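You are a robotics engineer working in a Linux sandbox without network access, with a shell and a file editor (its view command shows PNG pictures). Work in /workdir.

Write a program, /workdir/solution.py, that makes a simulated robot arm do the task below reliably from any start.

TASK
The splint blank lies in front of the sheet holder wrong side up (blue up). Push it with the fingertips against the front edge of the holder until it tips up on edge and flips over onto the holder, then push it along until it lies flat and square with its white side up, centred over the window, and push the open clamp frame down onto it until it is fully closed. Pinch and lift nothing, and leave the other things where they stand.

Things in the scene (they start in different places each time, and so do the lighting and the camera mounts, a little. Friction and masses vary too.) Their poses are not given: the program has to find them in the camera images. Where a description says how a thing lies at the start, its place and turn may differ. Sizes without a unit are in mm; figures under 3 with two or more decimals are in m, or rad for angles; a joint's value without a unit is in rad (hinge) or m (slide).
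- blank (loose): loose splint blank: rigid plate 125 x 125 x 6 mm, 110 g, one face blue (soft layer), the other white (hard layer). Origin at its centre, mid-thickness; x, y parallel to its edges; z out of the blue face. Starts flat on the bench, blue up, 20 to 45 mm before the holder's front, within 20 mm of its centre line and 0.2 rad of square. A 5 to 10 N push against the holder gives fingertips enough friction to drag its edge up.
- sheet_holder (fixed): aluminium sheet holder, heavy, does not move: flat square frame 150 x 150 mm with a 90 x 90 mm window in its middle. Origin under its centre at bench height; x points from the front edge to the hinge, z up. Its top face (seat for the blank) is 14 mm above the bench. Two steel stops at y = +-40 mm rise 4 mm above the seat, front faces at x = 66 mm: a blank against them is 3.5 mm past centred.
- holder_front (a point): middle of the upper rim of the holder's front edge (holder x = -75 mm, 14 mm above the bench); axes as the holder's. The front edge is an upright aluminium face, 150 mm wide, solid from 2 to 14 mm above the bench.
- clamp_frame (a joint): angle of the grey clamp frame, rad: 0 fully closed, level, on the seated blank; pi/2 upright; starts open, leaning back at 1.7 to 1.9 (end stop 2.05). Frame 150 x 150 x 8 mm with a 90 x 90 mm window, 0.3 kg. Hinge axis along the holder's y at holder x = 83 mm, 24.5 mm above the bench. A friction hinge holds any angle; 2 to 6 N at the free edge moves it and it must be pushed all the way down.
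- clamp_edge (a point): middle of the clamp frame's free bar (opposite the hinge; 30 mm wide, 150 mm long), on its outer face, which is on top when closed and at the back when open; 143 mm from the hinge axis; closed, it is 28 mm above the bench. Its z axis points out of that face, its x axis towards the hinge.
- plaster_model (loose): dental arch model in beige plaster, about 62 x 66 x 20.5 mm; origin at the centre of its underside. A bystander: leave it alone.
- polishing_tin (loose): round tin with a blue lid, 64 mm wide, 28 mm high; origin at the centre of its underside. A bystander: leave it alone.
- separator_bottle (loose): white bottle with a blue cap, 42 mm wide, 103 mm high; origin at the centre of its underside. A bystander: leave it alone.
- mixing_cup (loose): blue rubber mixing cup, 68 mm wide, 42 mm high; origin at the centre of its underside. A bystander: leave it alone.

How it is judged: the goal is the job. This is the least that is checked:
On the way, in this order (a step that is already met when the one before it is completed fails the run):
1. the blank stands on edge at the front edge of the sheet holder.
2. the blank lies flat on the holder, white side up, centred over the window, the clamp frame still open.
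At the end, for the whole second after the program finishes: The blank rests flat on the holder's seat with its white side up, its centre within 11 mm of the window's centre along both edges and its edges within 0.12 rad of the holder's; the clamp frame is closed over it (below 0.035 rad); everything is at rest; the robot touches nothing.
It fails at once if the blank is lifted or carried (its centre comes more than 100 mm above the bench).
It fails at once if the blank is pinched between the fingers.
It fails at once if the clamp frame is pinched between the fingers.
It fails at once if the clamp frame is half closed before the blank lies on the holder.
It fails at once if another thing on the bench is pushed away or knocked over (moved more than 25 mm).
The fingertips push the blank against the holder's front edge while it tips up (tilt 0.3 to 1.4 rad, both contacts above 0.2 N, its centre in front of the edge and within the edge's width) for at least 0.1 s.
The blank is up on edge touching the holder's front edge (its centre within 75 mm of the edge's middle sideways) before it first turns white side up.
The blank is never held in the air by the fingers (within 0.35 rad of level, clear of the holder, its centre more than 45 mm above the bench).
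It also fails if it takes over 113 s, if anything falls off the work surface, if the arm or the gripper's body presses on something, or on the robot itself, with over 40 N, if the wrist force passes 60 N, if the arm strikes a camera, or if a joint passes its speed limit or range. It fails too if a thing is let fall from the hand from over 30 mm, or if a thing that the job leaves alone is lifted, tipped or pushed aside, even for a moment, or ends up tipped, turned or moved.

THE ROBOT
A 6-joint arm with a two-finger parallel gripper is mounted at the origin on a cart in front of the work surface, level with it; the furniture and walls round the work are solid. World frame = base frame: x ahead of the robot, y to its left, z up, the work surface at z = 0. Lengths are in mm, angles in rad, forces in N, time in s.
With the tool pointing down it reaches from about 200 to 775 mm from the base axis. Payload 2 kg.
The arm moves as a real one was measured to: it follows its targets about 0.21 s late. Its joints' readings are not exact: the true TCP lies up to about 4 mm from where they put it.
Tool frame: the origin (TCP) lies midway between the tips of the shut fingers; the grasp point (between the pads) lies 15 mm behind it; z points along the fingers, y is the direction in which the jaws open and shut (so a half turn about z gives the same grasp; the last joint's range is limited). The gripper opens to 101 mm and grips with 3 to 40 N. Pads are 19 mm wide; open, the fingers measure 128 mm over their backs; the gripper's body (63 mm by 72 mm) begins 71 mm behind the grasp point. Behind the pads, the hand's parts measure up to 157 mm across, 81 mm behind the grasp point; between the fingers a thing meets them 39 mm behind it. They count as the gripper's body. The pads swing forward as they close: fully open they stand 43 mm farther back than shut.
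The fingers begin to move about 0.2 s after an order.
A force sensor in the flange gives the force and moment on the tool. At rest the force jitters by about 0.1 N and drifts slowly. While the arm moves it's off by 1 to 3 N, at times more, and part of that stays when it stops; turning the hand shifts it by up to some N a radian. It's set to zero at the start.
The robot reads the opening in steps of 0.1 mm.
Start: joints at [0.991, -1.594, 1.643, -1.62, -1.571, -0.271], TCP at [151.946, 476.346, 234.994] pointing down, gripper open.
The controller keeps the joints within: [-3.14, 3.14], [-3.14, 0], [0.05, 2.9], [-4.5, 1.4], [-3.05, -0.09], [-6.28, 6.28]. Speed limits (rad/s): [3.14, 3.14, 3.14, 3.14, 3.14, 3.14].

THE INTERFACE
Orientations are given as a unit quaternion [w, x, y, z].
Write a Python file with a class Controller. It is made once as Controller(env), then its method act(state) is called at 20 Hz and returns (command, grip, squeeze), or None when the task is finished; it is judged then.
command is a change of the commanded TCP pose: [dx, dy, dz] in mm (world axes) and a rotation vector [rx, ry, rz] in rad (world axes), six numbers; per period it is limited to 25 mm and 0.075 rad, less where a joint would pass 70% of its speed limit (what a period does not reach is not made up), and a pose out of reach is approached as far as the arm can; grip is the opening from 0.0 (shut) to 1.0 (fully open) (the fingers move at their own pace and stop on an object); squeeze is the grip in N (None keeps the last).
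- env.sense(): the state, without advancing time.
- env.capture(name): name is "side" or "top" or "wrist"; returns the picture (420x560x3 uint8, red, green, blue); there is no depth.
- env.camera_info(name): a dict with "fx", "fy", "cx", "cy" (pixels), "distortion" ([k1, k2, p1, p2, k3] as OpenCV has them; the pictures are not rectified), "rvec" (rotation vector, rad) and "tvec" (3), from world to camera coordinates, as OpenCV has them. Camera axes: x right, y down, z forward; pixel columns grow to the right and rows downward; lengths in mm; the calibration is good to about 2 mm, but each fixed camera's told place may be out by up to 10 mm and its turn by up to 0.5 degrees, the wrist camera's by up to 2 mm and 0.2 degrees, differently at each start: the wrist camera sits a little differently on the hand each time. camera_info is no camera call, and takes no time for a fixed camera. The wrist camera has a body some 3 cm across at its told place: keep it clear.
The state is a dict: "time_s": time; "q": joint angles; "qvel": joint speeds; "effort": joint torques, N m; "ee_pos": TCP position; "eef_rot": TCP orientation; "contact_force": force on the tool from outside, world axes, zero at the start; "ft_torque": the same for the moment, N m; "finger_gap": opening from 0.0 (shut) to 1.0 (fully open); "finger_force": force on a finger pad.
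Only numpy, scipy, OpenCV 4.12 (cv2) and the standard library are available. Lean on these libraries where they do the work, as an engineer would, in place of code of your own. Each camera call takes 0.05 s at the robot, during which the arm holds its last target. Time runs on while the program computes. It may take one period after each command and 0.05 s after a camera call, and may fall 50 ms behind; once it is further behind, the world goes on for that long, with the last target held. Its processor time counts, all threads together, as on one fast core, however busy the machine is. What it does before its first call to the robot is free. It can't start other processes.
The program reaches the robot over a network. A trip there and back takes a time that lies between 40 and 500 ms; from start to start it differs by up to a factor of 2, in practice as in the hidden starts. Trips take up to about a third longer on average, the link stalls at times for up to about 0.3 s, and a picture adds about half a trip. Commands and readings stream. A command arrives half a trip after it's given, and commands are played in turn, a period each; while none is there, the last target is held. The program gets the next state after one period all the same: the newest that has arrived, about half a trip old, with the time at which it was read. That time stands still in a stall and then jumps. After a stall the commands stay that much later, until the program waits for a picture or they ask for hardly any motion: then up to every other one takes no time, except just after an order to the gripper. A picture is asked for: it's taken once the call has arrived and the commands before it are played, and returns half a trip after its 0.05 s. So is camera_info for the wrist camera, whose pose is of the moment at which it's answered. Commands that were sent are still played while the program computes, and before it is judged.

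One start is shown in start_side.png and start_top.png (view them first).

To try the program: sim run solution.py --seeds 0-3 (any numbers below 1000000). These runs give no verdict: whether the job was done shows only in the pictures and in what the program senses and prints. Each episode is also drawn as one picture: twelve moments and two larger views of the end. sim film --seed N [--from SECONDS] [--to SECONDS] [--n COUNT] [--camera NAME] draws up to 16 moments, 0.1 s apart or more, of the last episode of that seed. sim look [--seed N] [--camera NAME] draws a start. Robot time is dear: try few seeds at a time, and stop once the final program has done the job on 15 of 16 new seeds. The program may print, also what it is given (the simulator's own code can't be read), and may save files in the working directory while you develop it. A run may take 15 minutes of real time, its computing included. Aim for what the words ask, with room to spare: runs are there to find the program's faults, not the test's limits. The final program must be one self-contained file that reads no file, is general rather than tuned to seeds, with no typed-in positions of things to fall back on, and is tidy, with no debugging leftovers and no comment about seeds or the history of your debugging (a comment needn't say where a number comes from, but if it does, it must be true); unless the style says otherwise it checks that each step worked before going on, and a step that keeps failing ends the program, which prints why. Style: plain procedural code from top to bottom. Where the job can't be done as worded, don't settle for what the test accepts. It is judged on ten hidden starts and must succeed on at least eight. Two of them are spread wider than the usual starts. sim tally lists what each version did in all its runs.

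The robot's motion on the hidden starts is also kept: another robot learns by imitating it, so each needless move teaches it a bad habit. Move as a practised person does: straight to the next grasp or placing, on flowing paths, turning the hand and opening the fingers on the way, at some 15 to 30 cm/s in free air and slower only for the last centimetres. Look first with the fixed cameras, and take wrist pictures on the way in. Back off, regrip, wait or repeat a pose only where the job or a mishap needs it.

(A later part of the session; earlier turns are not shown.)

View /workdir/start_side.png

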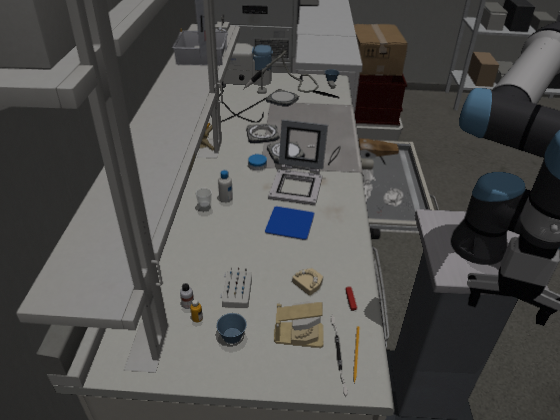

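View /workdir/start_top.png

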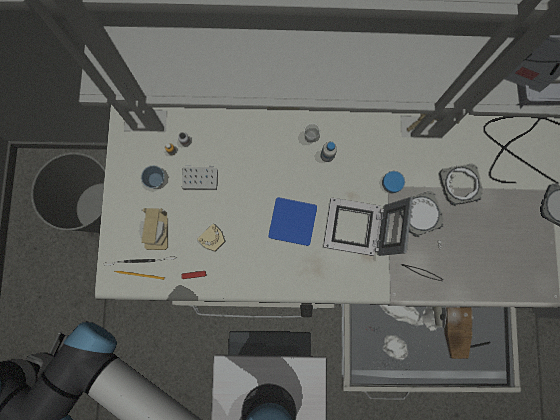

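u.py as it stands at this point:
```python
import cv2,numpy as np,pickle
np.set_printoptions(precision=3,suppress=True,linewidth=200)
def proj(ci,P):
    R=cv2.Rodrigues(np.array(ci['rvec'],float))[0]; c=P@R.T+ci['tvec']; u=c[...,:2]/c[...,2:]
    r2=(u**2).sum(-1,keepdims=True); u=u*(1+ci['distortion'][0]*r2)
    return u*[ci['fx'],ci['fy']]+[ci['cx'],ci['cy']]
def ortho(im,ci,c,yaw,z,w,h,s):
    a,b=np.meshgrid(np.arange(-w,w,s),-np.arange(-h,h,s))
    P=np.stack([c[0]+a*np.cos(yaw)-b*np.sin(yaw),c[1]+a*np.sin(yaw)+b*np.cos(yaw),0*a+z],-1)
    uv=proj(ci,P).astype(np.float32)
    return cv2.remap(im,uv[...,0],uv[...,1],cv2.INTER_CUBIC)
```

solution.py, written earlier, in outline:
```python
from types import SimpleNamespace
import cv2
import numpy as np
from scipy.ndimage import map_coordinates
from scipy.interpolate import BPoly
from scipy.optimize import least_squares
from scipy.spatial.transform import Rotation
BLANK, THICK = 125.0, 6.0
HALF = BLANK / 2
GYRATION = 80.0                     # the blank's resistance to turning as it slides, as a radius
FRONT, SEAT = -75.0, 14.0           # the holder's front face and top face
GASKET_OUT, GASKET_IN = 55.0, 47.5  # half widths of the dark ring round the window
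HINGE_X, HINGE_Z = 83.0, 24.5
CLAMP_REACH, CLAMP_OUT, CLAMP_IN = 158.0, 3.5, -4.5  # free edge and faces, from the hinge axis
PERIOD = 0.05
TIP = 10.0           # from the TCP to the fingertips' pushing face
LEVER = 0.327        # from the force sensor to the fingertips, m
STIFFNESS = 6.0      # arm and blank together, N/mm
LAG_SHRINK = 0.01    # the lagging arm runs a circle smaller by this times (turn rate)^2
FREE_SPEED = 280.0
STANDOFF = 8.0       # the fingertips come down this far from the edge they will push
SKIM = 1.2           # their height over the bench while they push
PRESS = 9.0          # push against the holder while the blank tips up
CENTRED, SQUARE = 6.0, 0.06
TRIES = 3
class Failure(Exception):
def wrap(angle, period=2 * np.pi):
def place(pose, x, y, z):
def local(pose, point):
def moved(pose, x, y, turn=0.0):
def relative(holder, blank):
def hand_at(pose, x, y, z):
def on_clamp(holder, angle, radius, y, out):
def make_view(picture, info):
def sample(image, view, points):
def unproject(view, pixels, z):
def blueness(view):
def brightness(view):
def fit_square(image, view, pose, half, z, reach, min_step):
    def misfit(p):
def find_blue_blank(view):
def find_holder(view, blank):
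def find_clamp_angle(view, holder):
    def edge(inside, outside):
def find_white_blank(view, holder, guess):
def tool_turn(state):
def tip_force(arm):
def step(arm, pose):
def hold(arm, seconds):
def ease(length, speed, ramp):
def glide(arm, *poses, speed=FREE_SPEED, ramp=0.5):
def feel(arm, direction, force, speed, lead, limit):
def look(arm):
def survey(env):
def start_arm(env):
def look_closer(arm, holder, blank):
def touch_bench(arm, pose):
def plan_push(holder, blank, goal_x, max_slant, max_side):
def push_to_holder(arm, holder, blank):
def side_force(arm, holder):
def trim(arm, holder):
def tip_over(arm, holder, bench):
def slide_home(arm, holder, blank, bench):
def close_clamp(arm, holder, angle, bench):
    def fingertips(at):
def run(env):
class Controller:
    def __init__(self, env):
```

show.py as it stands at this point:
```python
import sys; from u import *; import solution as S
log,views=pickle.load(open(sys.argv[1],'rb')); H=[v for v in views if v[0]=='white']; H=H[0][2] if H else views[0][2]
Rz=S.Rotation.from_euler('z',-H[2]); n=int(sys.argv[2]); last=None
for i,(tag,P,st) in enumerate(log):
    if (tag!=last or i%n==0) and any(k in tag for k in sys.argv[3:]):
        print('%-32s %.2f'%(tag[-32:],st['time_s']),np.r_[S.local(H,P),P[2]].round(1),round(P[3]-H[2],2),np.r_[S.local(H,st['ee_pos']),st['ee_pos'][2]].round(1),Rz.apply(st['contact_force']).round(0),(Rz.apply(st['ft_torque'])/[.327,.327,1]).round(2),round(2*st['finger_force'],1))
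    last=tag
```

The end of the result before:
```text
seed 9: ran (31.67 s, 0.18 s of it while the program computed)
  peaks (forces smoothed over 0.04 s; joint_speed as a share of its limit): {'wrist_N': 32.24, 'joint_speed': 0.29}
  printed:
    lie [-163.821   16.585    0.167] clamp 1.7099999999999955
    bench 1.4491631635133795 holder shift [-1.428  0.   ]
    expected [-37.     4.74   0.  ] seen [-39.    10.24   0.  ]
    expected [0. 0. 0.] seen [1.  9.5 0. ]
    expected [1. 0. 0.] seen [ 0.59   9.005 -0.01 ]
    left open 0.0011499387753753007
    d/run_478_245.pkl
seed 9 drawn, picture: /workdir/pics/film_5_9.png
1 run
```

```bash
cd /workdir; sed -i 's/round(P\[3\]-H\[2\],2),//' show.py; python3 show.py d/run_478_245.pkl 4 push tip slide close; cat > white.py <<'E'
import sys; from u import *; import solution as S
T=[]
for f in sys.argv[1:]:
    log,views=pickle.load(open(f,'rb'))
    for v in views:
        if v[0]=='white':
            _,view,H,g,r=v; r=S.find_white_blank(view,H,g)
            xs=np.arange(-130,90,.5);ys=-np.arange(-100,100,.5)
            P=S.place(H,xs,ys[:,None],20); im=np.dstack([S.sample(view.picture[...,c].astype(np.float32),view,P) for c in (2,1,0)]).astype(np.uint8).copy()
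            if r is not None:
                for a in (-45,0,45):
                  for k in range(4):
                    p=S.local(H,S.place(S.moved(r,0,0,k*np.pi/2),62.5,a,0)); cv2.circle(im,(int(round((p[0]+130)*2)),int(round((100-p[1])*2))),2,(0,0,255),-1)
                print(f,S.relative(H,g),S.relative(H,r))
            else: print(f,None)
            cv2.putText(im,f[6:-4],(5,15),0,.5,(0,0,255));T.append(im)
while len(T)%4:T.append(T[0]*0)
cv2.imwrite('m.png',np.vstack([np.hstack(T[i:i+4]) for i in range(0,len(T),4)]))
E
python3 white.py d/run_478_245.pkl
```

View /workdir/m.png

View /workdir/pics/film_5_9.png

```text
look_closer/glide                0.56 [-757.4 -234.3  235. ] [-757.5 -234.4  235. ] [ 0. -0. -0.] [-0.   -0.02 -0.01] 0.0
look_closer/glide                0.72 [-744.3 -227.9  234.1] [-757.5 -234.4  235. ] [ 0. -0. -0.] [0.   0.02 0.  ] 0.0
look_closer/glide                0.97 [-702.1 -207.2  231.3] [-754.9 -233.1  234.8] [-0.  0.  0.] [-0.11  0.27 -0.  ] 0.0
look_closer/glide                1.17 [-652.8 -183.   227.9] [-736.7 -223.8  233.6] [-0.  1. -1.] [-0.18  0.31 -0.  ] 0.0
look_closer/glide                1.37 [-603.5 -158.9  224.6] [-696.4 -203.4  231.1] [-0.  1. -1.] [-0.    0.11 -0.02] 0.0
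look_closer/glide                1.57 [-554.2 -134.7  221.3] [-646.7 -178.6  227.8] [ 1.  0. -1.] [ 0.02  0.03 -0.01] 0.0
look_closer/glide                1.77 [-504.9 -110.5  217.9] [-599.7 -155.5  224.6] [ 1.  0. -0.] [ 0.02  0.02 -0.  ] 0.0
look_closer/glide                1.98 [-455.6  -86.4  214.6] [-548.6 -130.4  221. ] [ 0.  1. -1.] [ 0.05  0.01 -0.01] 0.0
look_closer/glide                2.17 [-406.3  -62.2  211.3] [-499.5 -106.2  217.6] [-0.  1. -0.] [ 0.01 -0.03 -0.01] 0.0
look_closer/glide                2.37 [-357.   -38.   207.9] [-452.4  -83.2  214.3] [0. 1. 0.] [ 0.04 -0.01 -0.02] 0.0
look_closer/glide                2.58 [-307.7  -13.8  204.6] [-401.2  -58.1  210.9] [-0. -0.  1.] [ 0.   -0.05 -0.01] 0.0
look_closer/glide                2.76 [-261.5    8.8  201.5] [-356.1  -36.   207.9] [-1.  0. -0.] [ 0.05 -0.   -0.02] 0.0
look_closer/glide                2.98 [-240.9   18.9  200.1] [-303.   -10.1  204.5] [-1. -0.  0.] [ 0.04 -0.07 -0.01] 0.0
look_closer/look/look/hold       3.12 [-239.9   19.4  200. ] [-270.4    5.5  202.2] [-1.  0. -0.] [ 0.19 -0.29 -0.02] 0.0
look_closer/look/look/hold       3.17 [-239.9   19.4  200. ] [-262.     9.4  201.6] [-1.  1. -1.] [ 0.17 -0.39 -0.02] 0.0
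push_to_holder/touch_bench/glide 3.67 [-239.9   19.4  199.8] [-240.2   19.2  200. ] [-1.  0. -0.] [ 0.01 -0.05 -0.02] 0.0
push_to_holder/touch_bench/glide 3.87 [-240.6   20.4  188.4] [-239.9   19.4  200. ] [-1.  0. -0.] [-0.   -0.06 -0.02] 0.0
push_to_holder/touch_bench/glide 4.07 [-242.7   23.6  151.2] [-240.    19.7  196.9] [-1.  0. -0.] [-0.02 -0.03 -0.01] 0.0
push_to_holder/touch_bench/glide 4.26 [-244.9   26.8  107.8] [-241.    21.7  178.2] [-1.  0.  0.] [-0.03 -0.07 -0.01] 0.0
push_to_holder/touch_bench/glide 4.47 [-246.7   29.4   64.4] [-242.9   25.2  139.4] [-2.  1. -0.] [ 0.04 -0.06 -0.03] 0.0
push_to_holder/touch_bench/glide 4.64 [-247.7   31.    23.6] [-244.7   28.   102.3] [-1.  1. -0.] [ 0.   -0.04 -0.01] 0.0
push_to_holder/touch_bench/glide 4.84 [-247.8   31.2    5.4] [-246.3   30.4   59.2] [-1.  0. -0.] [ 0.03 -0.   -0.01] 0.0
push_to_holder/touch_bench/feel  5.02 [-247.8   31.2    4.3] [-247.3   31.1   26.8] [-1.  0. -1.] [ 0.   -0.02 -0.01] 0.0
push_to_holder/touch_bench/feel  5.07 [-247.8   31.2    4.2] [-247.5   31.1   20.2] [-1.  0. -1.] [ 0.04 -0.03 -0.02] 0.0
push_to_holder/touch_bench/feel  5.27 [-247.8   31.2    3.4] [-247.7   31.2    7.5] [-1. -0. -1.] [-0.   -0.03 -0.02] 0.0
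push_to_holder/touch_bench/feel  5.46 [-247.8   31.2    3.2] [-247.8   31.2    4.5] [-0.  1. -0.] [-0.01 -0.03 -0.01] 0.0
push_to_holder/touch_bench/feel  5.67 [-247.8   31.2    2.7] [-247.8   31.2    3.5] [-1.  0.  0.] [-0.01 -0.02 -0.  ] 0.0
push_to_holder/touch_bench/feel  5.87 [-247.8   31.2    2. ] [-247.8   31.2    3.1] [-1.  0. -0.] [-0.02 -0.05 -0.01] 0.0
push_to_holder/touch_bench/feel  6.07 [-247.8   31.2    1.4] [-247.8   31.2    2.5] [-1.  0. -1.] [ 0.01 -0.06 -0.01] 0.0
push_to_holder/touch_bench/feel  6.27 [-247.8   31.2    0.8] [-247.8   31.2    1.9] [-1.  0. -1.] [ 0.   -0.02 -0.01] 0.0
push_to_holder/glide             6.47 [-247.8   31.2    1.5] [-247.8   31.2    1.4] [-2. -2.  6.] [-2.21  0.93 -0.01] 6.1
push_to_holder/glide             6.67 [-246.8   31.1    2.6] [-247.8   31.4    1.3] [-4. -7. 17.] [-7.47  2.8  -0.01] 17.6
push_to_holder/glide             6.87 [-239.5   30.8    2.6] [-247.7   31.2    2. ] [-1. -0. -0.] [ 0.01  0.03 -0.  ] 0.0
push_to_holder/glide             7.04 [-230.    30.5    2.6] [-245.6   31.1    2.5] [-1. -1. -1.] [-0.01  0.05 -0.02] 0.0
push_to_holder/glide             7.26 [-220.4   30.1    2.6] [-237.9   30.8    2.6] [-2. -0. -1.] [ 0.1   0.33 -0.02] 0.3
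push_to_holder/glide             7.46 [-213.1   29.8    2.6] [-228.8   30.5    2.6] [-2.  0. -0.] [ 0.11  0.31 -0.01] 0.3
push_to_holder/feel              7.67 [-211.8   29.7    2.6] [-219.3   30.1    2.6] [-1. -0. -0.] [ 0.1   0.22 -0.01] 0.3
push_to_holder/feel              7.87 [-210.8   29.7    2.6] [-213.7   29.9    2.6] [-1.  0. -1.] [ 0.32  0.42 -0.  ] 0.5
push_to_holder/feel              8.07 [-209.9   29.7    2.6] [-211.9   29.8    2.6] [-1.  0. -1.] [ 0.29  0.42 -0.  ] 0.5
push_to_holder/feel              8.26 [-208.9   29.7    2.6] [-210.8   29.8    2.6] [-1.  0. -0.] [ 0.32  0.42 -0.01] 0.4
push_to_holder/feel              8.46 [-207.9   29.7    2.6] [-209.9   29.8    2.6] [-3.  0. -1.] [ 0.31  1.87 -0.02] 1.9
tip_over/hold                    8.57 [-207.7   29.7    2.6] [-209.7   29.8    2.6] [-6. -1.  1.] [-0.1   5.09 -0.03] 5.1
tip_over/hold                    8.67 [-207.7   29.7    2.6] [-209.6   29.8    2.6] [-10.  -1.   3.] [-0.47  8.1  -0.03] 8.2
tip_over                         8.85 [-207.7   29.7    2.6] [-209.4   29.8    2.5] [-14.  -1.   6.] [-1.07 12.48 -0.05] 12.6
tip_over                         9.07 [-207.9   29.7    2.6] [-209.4   29.8    2.5] [-15.  -1.   6.] [-1.26 13.61 -0.05] 13.8
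tip_over                         9.25 [-208.1   29.6    2.6] [-209.4   29.8    2.6] [-15.  -1.   6.] [-1.   13.29 -0.05] 13.4
tip_over                         9.44 [-208.3   29.6    2.6] [-209.5   29.8    2.6] [-14.  -0.   5.] [-0.45 12.52 -0.04] 12.6
tip_over                         9.67 [-208.4   29.6    2.8] [-209.5   29.8    2.6] [-12.   0.   4.] [ 0.2  11.08 -0.04] 11.2
tip_over                         9.86 [-208.7   29.6    6.4] [-209.6   29.7    2.6] [-11.   1.   3.] [ 0.61 10.03 -0.03] 10.1
tip_over                         10.07 [-208.6   29.6   18. ] [-209.7   29.6    3.3] [-9.  2. -1.] [ 2.11  8.41 -0.01] 8.3
tip_over                         10.27 [-206.1   29.7   34.4] [-209.7   29.6    8.8] [-8.  2. -2.] [ 1.62  6.48 -0.01] 6.4
tip_over                         10.47 [-201.1   29.7   50.5] [-208.6   29.7   21.2] [-6.  0. -1.] [ 0.48  4.59 -0.03] 4.5
tip_over                         10.66 [-193.9   29.7   65.6] [-205.7   29.7   36.2] [-5.  0. -1.] [-0.12  3.98 -0.02] 3.9
tip_over                         10.85 [-184.6   29.7   79.5] [-200.6   29.8   51.4] [-4. -0.  1.] [-0.25  3.6  -0.02] 3.6
tip_over                         11.07 [-173.5   29.7   91.9] [-192.6   29.8   67.6] [-5. -1.  0.] [-0.22  3.67 -0.03] 3.9
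tip_over                         11.27 [-160.6   29.7  102.5] [-183.    29.9   81.3] [-6. -1.  2.] [-0.22  4.16 -0.02] 4.9
tip_over                         11.47 [-146.4   29.7  111.2] [-171.7   30.    93.5] [-6. -0.  5.] [-0.37  5.1  -0.01] 6.8
tip_over                         11.65 [-131.1   29.6  117.8] [-159.8   30.1  103.1] [-6. -2.  6.] [-0.56  5.85 -0.02] 9.4
tip_over                         11.86 [-114.9   29.6  122.3] [-144.9   30.2  112.2] [-7. -1. 11.] [-0.96  6.07 -0.02] 12.6
tip_over                         12.07 [-98.2  29.6 124.6] [-128.6   30.3  119.1] [-6. -2. 13.] [-1.23  4.72 -0.02] 14.4
tip_over                         12.27 [-82.1  29.6 125. ] [-112.    30.4  123.5] [-4. -2. 15.] [-1.93  2.95 -0.01] 16.0
tip_over                         12.47 [-67.2  29.6 125. ] [-98.7  30.2 125.4] [-3. -3. 15.] [-2.19  1.13 -0.03] 15.2
tip_over                         12.67 [-56.5  29.6 124.2] [-84.6  30.2 126. ] [-2. -2. 14.] [-1.78 -0.   -0.02] 14.1
tip_over                         12.86 [-53.3  29.6 123.7] [-70.8  30.  125.5] [-0.  1.  3.] [ 0.35 -0.57 -0.01] 3.6
slide_home/glide                 13.88 [-35.1  29.6 136.4] [-35.4  29.6 136.2] [-1. -0. -1.] [ 0.02 -0.04 -0.01] 0.0
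slide_home/glide                 13.92 [-35.7  29.6 136. ] [-35.2  29.6 136.2] [-0.  0. -1.] [-0.   -0.04 -0.  ] 0.0
slide_home/glide                 14.12 [-49.1  29.4 126.7] [-35.1  29.6 136.4] [-1. -0. -1.] [ 0.   -0.04 -0.01] 0.0
slide_home/glide                 14.32 [-79.   29.1 105.6] [-39.3  29.6 133.4] [-0.  0. -0.] [-0.01 -0.24 -0.01] 0.0
slide_home/glide                 14.53 [-107.9   28.9   79.6] [-59.3  29.6 119.5] [-1.  1. -0.] [ 0.02 -0.16 -0.01] 0.0
slide_home/glide                 14.73 [-119.1   28.8   43.7] [-87.6  29.6  97.8] [-1.  0. -0.] [ 0.01  0.1  -0.01] 0.0
slide_home/glide                 14.93 [-119.5   28.8   20.9] [-109.7   29.5   69.3] [-1.  1.  0.] [-0.01  0.16 -0.  ] 0.0
slide_home/glide                 15.11 [-119.4   28.7   18.4] [-117.1   29.1   41.3] [-1. -0. -0.] [-0.01  0.03 -0.02] 0.0
slide_home/glide                 15.32 [-113.    27.    18.4] [-119.1   28.8   23.1] [-1. -0. -1.] [ 0.02 -0.02 -0.01] 0.0
slide_home/glide                 15.53 [-102.5   24.3   18.4] [-117.7   28.3   19.1] [-1.  0. -0.] [ 0.02  0.04 -0.  ] 0.0
slide_home/glide                 15.73 [-92.1  21.6  18.4] [-109.9   26.3   18.5] [-2.  1.  0.] [ 0.06  0.39 -0.02] 0.4
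slide_home/glide                 15.93 [-81.6  18.8  18.4] [-99.9  23.7  18.5] [-2.  0. -0.] [ 0.11  0.43 -0.02] 0.5
slide_home/glide                 16.13 [-73.2  16.6  18.4] [-89.5  21.   18.5] [-2.  0. -0.] [ 0.11  0.41 -0.03] 0.4
slide_home/glide                 16.33 [-72.8  16.5  19.3] [-79.5  18.3  18.4] [-1.  0.  0.] [ 0.06  0.33 -0.02] 0.4
slide_home/glide                 16.52 [-72.8  16.5  37. ] [-74.2  16.9  18.5] [-1.  0. -0.] [ 0.09  0.25 -0.01] 0.3
slide_home/glide                 16.73 [-57.8  12.5  74.2] [-73.6  16.6  24. ] [-1. -1. -1.] [-0.01  0.03 -0.01] 0.0
slide_home/glide                 16.91 [-36.4   6.9 111.3] [-69.2  15.7  44.3] [-1. -1. -1.] [ 0.07  0.16 -0.02] 0.0
slide_home/glide                 17.09 [-16.5   1.7 142. ] [-55.3  12.5  75.9] [-0.  0. -1.] [ 0.06  0.06 -0.  ] 0.0
slide_home/glide                 17.33 [-10.1   0.  151.3] [-32.2   6.6 116.4] [-1.  0. -1.] [ 0.01 -0.09 -0.02] 0.0
slide_home/glide                 17.97 [-10.    0.1 151.4] [-10.2   0.1 151.1] [-1. -0.  0.] [-0.01 -0.04 -0.02] 0.0
slide_home/glide                 18.02 [ -9.9   0.6 151. ] [-10.1   0.  151.3] [-1.  0. -0.] [-0.01 -0.05 -0.02] 0.0
slide_home/glide                 18.23 [ -8.4  12.9 141. ] [-10.    0.1 151.3] [-1. -0.  0.] [-0.04 -0.03 -0.01] 0.0
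slide_home/glide                 18.43 [ -5.1  40.2 118.5] [ -9.4   4.2 148.2] [-0. -1.  0.] [-0.21 -0.01 -0.01] 0.0
slide_home/glide                 18.62 [-1.7 68.1 93. ] [ -7.2  20.4 135.2] [-1. -1. -0.] [-0.12  0.01 -0.01] 0.0
slide_home/glide                 18.81 [ 0.7 87.3 61. ] [ -4.1  45.1 114.4] [-0. -0.  1.] [ 0.   -0.05 -0.01] 0.0
slide_home/glide                 19.02 [ 1.  90.  28.7] [-0.8 71.3 87.6] [-1. -1.  0.] [ 0.17 -0.07 -0.01] 0.0
slide_home/glide                 19.23 [ 1.  90.  18.6] [ 0.8 86.1 53.5] [-0. -1. -0.] [ 0.17 -0.06 -0.01] 0.0
slide_home/glide                 19.43 [ 1.  88.  18.4] [ 1.  89.3 28.3] [-1.  0. -0.] [ 0.02 -0.07 -0.  ] 0.0
slide_home/glide                 19.62 [ 1.  78.8 18.4] [ 1.  89.5 20.1] [-1. -0.  0.] [ 0.02 -0.09 -0.01] 0.0
slide_home/glide                 19.82 [ 1.  72.6 18.4] [ 1.  85.3 18.7] [-1.  1. -0.] [ 0.04 -0.02 -0.  ] 0.0
slide_home/glide                 20.02 [ 1.  72.7 21.2] [ 1.  77.4 18.5] [-1.  0. -1.] [-0.05 -0.02 -0.01] 0.0
slide_home/glide                 20.23 [-0.3 65.8 45.6] [ 1.  73.4 18.7] [-1. -0. -1.] [-0.04 -0.02 -0.01] 0.0
slide_home/glide                 20.43 [-3.4 45.5 83.3] [ 0.6 71.5 26.8] [-1.  1. -1.] [ 0.16 -0.02 -0.01] 0.0
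slide_home/glide                 20.62 [ -6.8  21.9 119.9] [-0.8 61.  53.9] [-1.  2. -2.] [ 0.14 -0.07 -0.01] 0.0
slide_home/glide                 20.82 [ -9.5   3.6 146.3] [-3.4 42.3 88.1] [-1. -0. -0.] [ 0.07 -0.04 -0.  ] 0.0
slide_home/glide                 21.02 [-10.    0.  151.4] [ -6.7  19.3 124.1] [-0.  1. -0.] [-0.15 -0.03 -0.01] 0.0
slide_home/glide                 21.57 [-10.    0.1 151.4] [ -9.9   0.3 151.1] [-1.  0. -1.] [ 0.01 -0.04 -0.02] 0.0
slide_home/glide                 21.70 [ -9.8   1.9 149.9] [-10.    0.1 151.3] [-1.  0. -1.] [ 0.   -0.   -0.02] 0.0
slide_home/glide                 21.88 [ -7.6  18.8 136.1] [-10.    0.3 151.2] [-1. -0. -1.] [-0.06  0.02 -0.02] 0.0
slide_home/glide                 22.10 [ -4.   47.2 112.3] [ -8.9   7.6 145.5] [-1. -1.  0.] [-0.22 -0.01 -0.02] 0.0
slide_home/glide                 22.29 [-0.6 74.  85.9] [ -6.3  26.5 130.1] [-1. -1. -1.] [-0.12 -0.02 -0.01] 0.0
slide_home/glide                 22.48 [ 1.3 88.4 51.7] [ -3.1  50.9 109. ] [ 0. -0.  0.] [ 0.01 -0.06 -0.  ] 0.0
slide_home/glide                 22.68 [ 1.4 89.5 23.9] [-0.  75.  81.3] [-0. -0. -1.] [ 0.21 -0.08 -0.02] 0.0
slide_home/glide                 22.90 [ 1.4 89.5 18.4] [ 1.3 87.  46.6] [-2. -1. -1.] [ 0.11 -0.07 -0.03] 0.0
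slide_home/glide                 23.10 [ 1.2 85.7 18.4] [ 1.3 89.  25.4] [-1. -0.  0.] [ 0.05 -0.01 -0.02] 0.0
slide_home/glide                 23.30 [ 0.8 76.3 18.4] [ 1.4 88.7 19.6] [-1.  0. -0.] [ 0.07 -0.05 -0.01] 0.0
slide_home/glide                 23.49 [ 0.6 72.5 18.4] [ 1.2 83.6 18.6] [-1.  1.  0.] [ 0.06 -0.03 -0.  ] 0.0
slide_home/glide                 23.70 [ 0.5 72.5 24.7] [ 0.8 75.9 18.5] [-1. -0. -1.] [-0.07  0.   -0.01] 0.0
slide_home/glide                 23.90 [-1.2 61.4 54.8] [ 0.6 73.1 19.4] [-1.  0. -0.] [-0.02 -0.07 -0.01] 0.0
slide_home/glide                 24.09 [-4.4 39.7 92.6] [ 0.1 70.3 31. ] [-1.  0. -2.] [ 0.22 -0.01 -0.  ] 0.0
slide_home/glide                 24.30 [ -7.7  16.2 128.3] [-1.6 56.6 62.5] [-1. -0. -1.] [ 0.13 -0.01 -0.03] 0.0
slide_home/glide                 24.49 [ -9.8   1.6 149.2] [-4.3 36.6 97.2] [-1.  0. -1.] [ 0.   -0.03 -0.01] 0.0
close_clamp/glide                24.70 [ -9.9   0.  151.6] [ -7.4  14.6 131.1] [-1. -1. -0.] [-0.15 -0.   -0.01] 0.0
close_clamp/glide                24.90 [ -0.6  -0.  162.7] [ -9.3   3.3 147.2] [-1. -0. -0.] [-0.11  0.03 -0.02] 0.0
close_clamp/glide                25.09 [ 36.4   0.  190.8] [ -8.3   0.5 152.7] [-1. -0. -1.] [-0.02  0.14 -0.01] 0.0
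close_clamp/glide                25.30 [ 88.1   0.  207. ] [  8.2   0.3 169.7] [-2. -0. -0.] [-0.01  0.31 -0.01] 0.0
close_clamp/glide                25.50 [132.    0.  189.7] [ 47.1   0.8 193.3] [-2. -0.  1.] [-0.01  0.12 -0.02] 0.0
close_clamp/glide                25.69 [129.7  -0.  167.4] [ 94.8   1.  202.8] [1. 1. 1.] [-0.02 -0.31 -0.01] 0.0
close_clamp                      25.84 [129.3  -0.  166.4] [120.9   0.5 189.9] [ 0. -1. -2.] [-0.   -0.56 -0.  ] 0.0
close_clamp                      25.90 [129.    0.  166.5] [125.1   0.2 183. ] [-1.  0. -1.] [-0.01 -0.36 -0.02] 0.0
close_clamp                      26.10 [120.3   0.  168.4] [128.9   0.  169.7] [-1.  0. -1.] [ 0.   -0.09 -0.02] 0.0
close_clamp                      26.29 [ 95.5   0.  171. ] [127.3  -0.  167.3] [-1.  0. -0.] [-0.03 -0.2  -0.02] 0.0
close_clamp                      26.48 [ 65.4  -0.  168.3] [116.3   0.  168.9] [ 2.  0. -2.] [ 0.25 -3.02 -0.04] 3.4
close_clamp                      26.70 [ 36.4   0.  159.5] [ 90.1   0.1 170.4] [ 3. -1. -0.] [-0.77 -2.85 -0.  ] 2.8
close_clamp                      26.90 [  9.9  -0.  144.8] [ 61.1   0.2 166.7] [ 1. -1.  3.] [-1.31 -1.87 -0.  ] 2.5
close_clamp                      27.10 [-13.    0.  124.9] [ 32.7   0.3 156.9] [0. 0. 2.] [-0.83 -1.09 -0.  ] 2.2
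close_clamp                      27.28 [-31.3  -0.  100.7] [  8.9   0.4 142.8] [-0.  0.  2.] [-0.4  -0.26  0.  ] 2.0
close_clamp                      27.50 [-44.1  -0.   73.2] [-15.2   0.5 120.7] [-2. -1.  3.] [ 0.13  0.34 -0.02] 1.7
close_clamp                      27.70 [-50.6  -0.   46.5] [-32.5   0.5  96. ] [-2.  0.  2.] [ 0.47  0.72 -0.01] 1.5
close_clamp                      27.90 [-51.8  -0.   33.6] [-44.2   0.5  68.6] [-1.  0.  1.] [ 1.    0.65 -0.03] 1.3
close_clamp/feel                 28.10 [-51.9   0.   32.1] [-49.7   0.3  45.6] [ 1.  0. -0.] [ 0.71 -1.07 -0.01] 1.2
close_clamp/feel                 28.29 [-51.9   0.   31.1] [-51.3   0.1  35.4] [1. 0. 0.] [ 0.32 -1.04 -0.02] 1.1
close_clamp/feel                 28.49 [-51.9   0.   30.5] [-51.6   0.1  32.5] [0. 0. 1.] [ 0.18 -1.12 -0.02] 1.1
close_clamp/feel                 28.68 [-51.9   0.   29.8] [-51.6   0.1  31.2] [0. 0. 1.] [ 0.22 -1.1  -0.02] 1.1
close_clamp/feel                 28.88 [-51.9   0.   29. ] [-51.7   0.1  30.7] [0. 0. 0.] [ 0.19 -1.   -0.02] 1.1
close_clamp/feel                 29.10 [-51.9   0.   28.2] [-51.7   0.1  29.8] [-1. -0.  5.] [-0.5   0.05 -0.02] 4.8
close_clamp/glide                29.29 [-51.9   0.   28.1] [-51.6   0.2  29.6] [-5. -6. 18.] [-5.51  4.61 -0.02] 18.4
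close_clamp/glide                29.50 [-51.9  -0.   44.3] [-51.6   0.3  29.4] [ -9. -10.  30.] [-9.89  8.62 -0.01] 30.4
close_clamp/glide                29.70 [-51.9   0.   78.6] [-51.9  -0.1  31.6] [-1. -1. -2.] [ 0.02 -0.   -0.01] 0.0
close_clamp/glide                29.90 [-51.9   0.   87.9] [-51.8   0.1  53. ] [-1.  0. -0.] [ 0.01 -0.02 -0.01] 0.0
d/run_478_245.pkl [-37.     4.74   0.  ] [-39.    10.24   0.  ]
d/run_478_245.pkl [0. 0. 0.] [1.  9.5 0. ]
d/run_478_245.pkl [1. 0. 0.] [ 0.59   9.005 -0.01 ]
```

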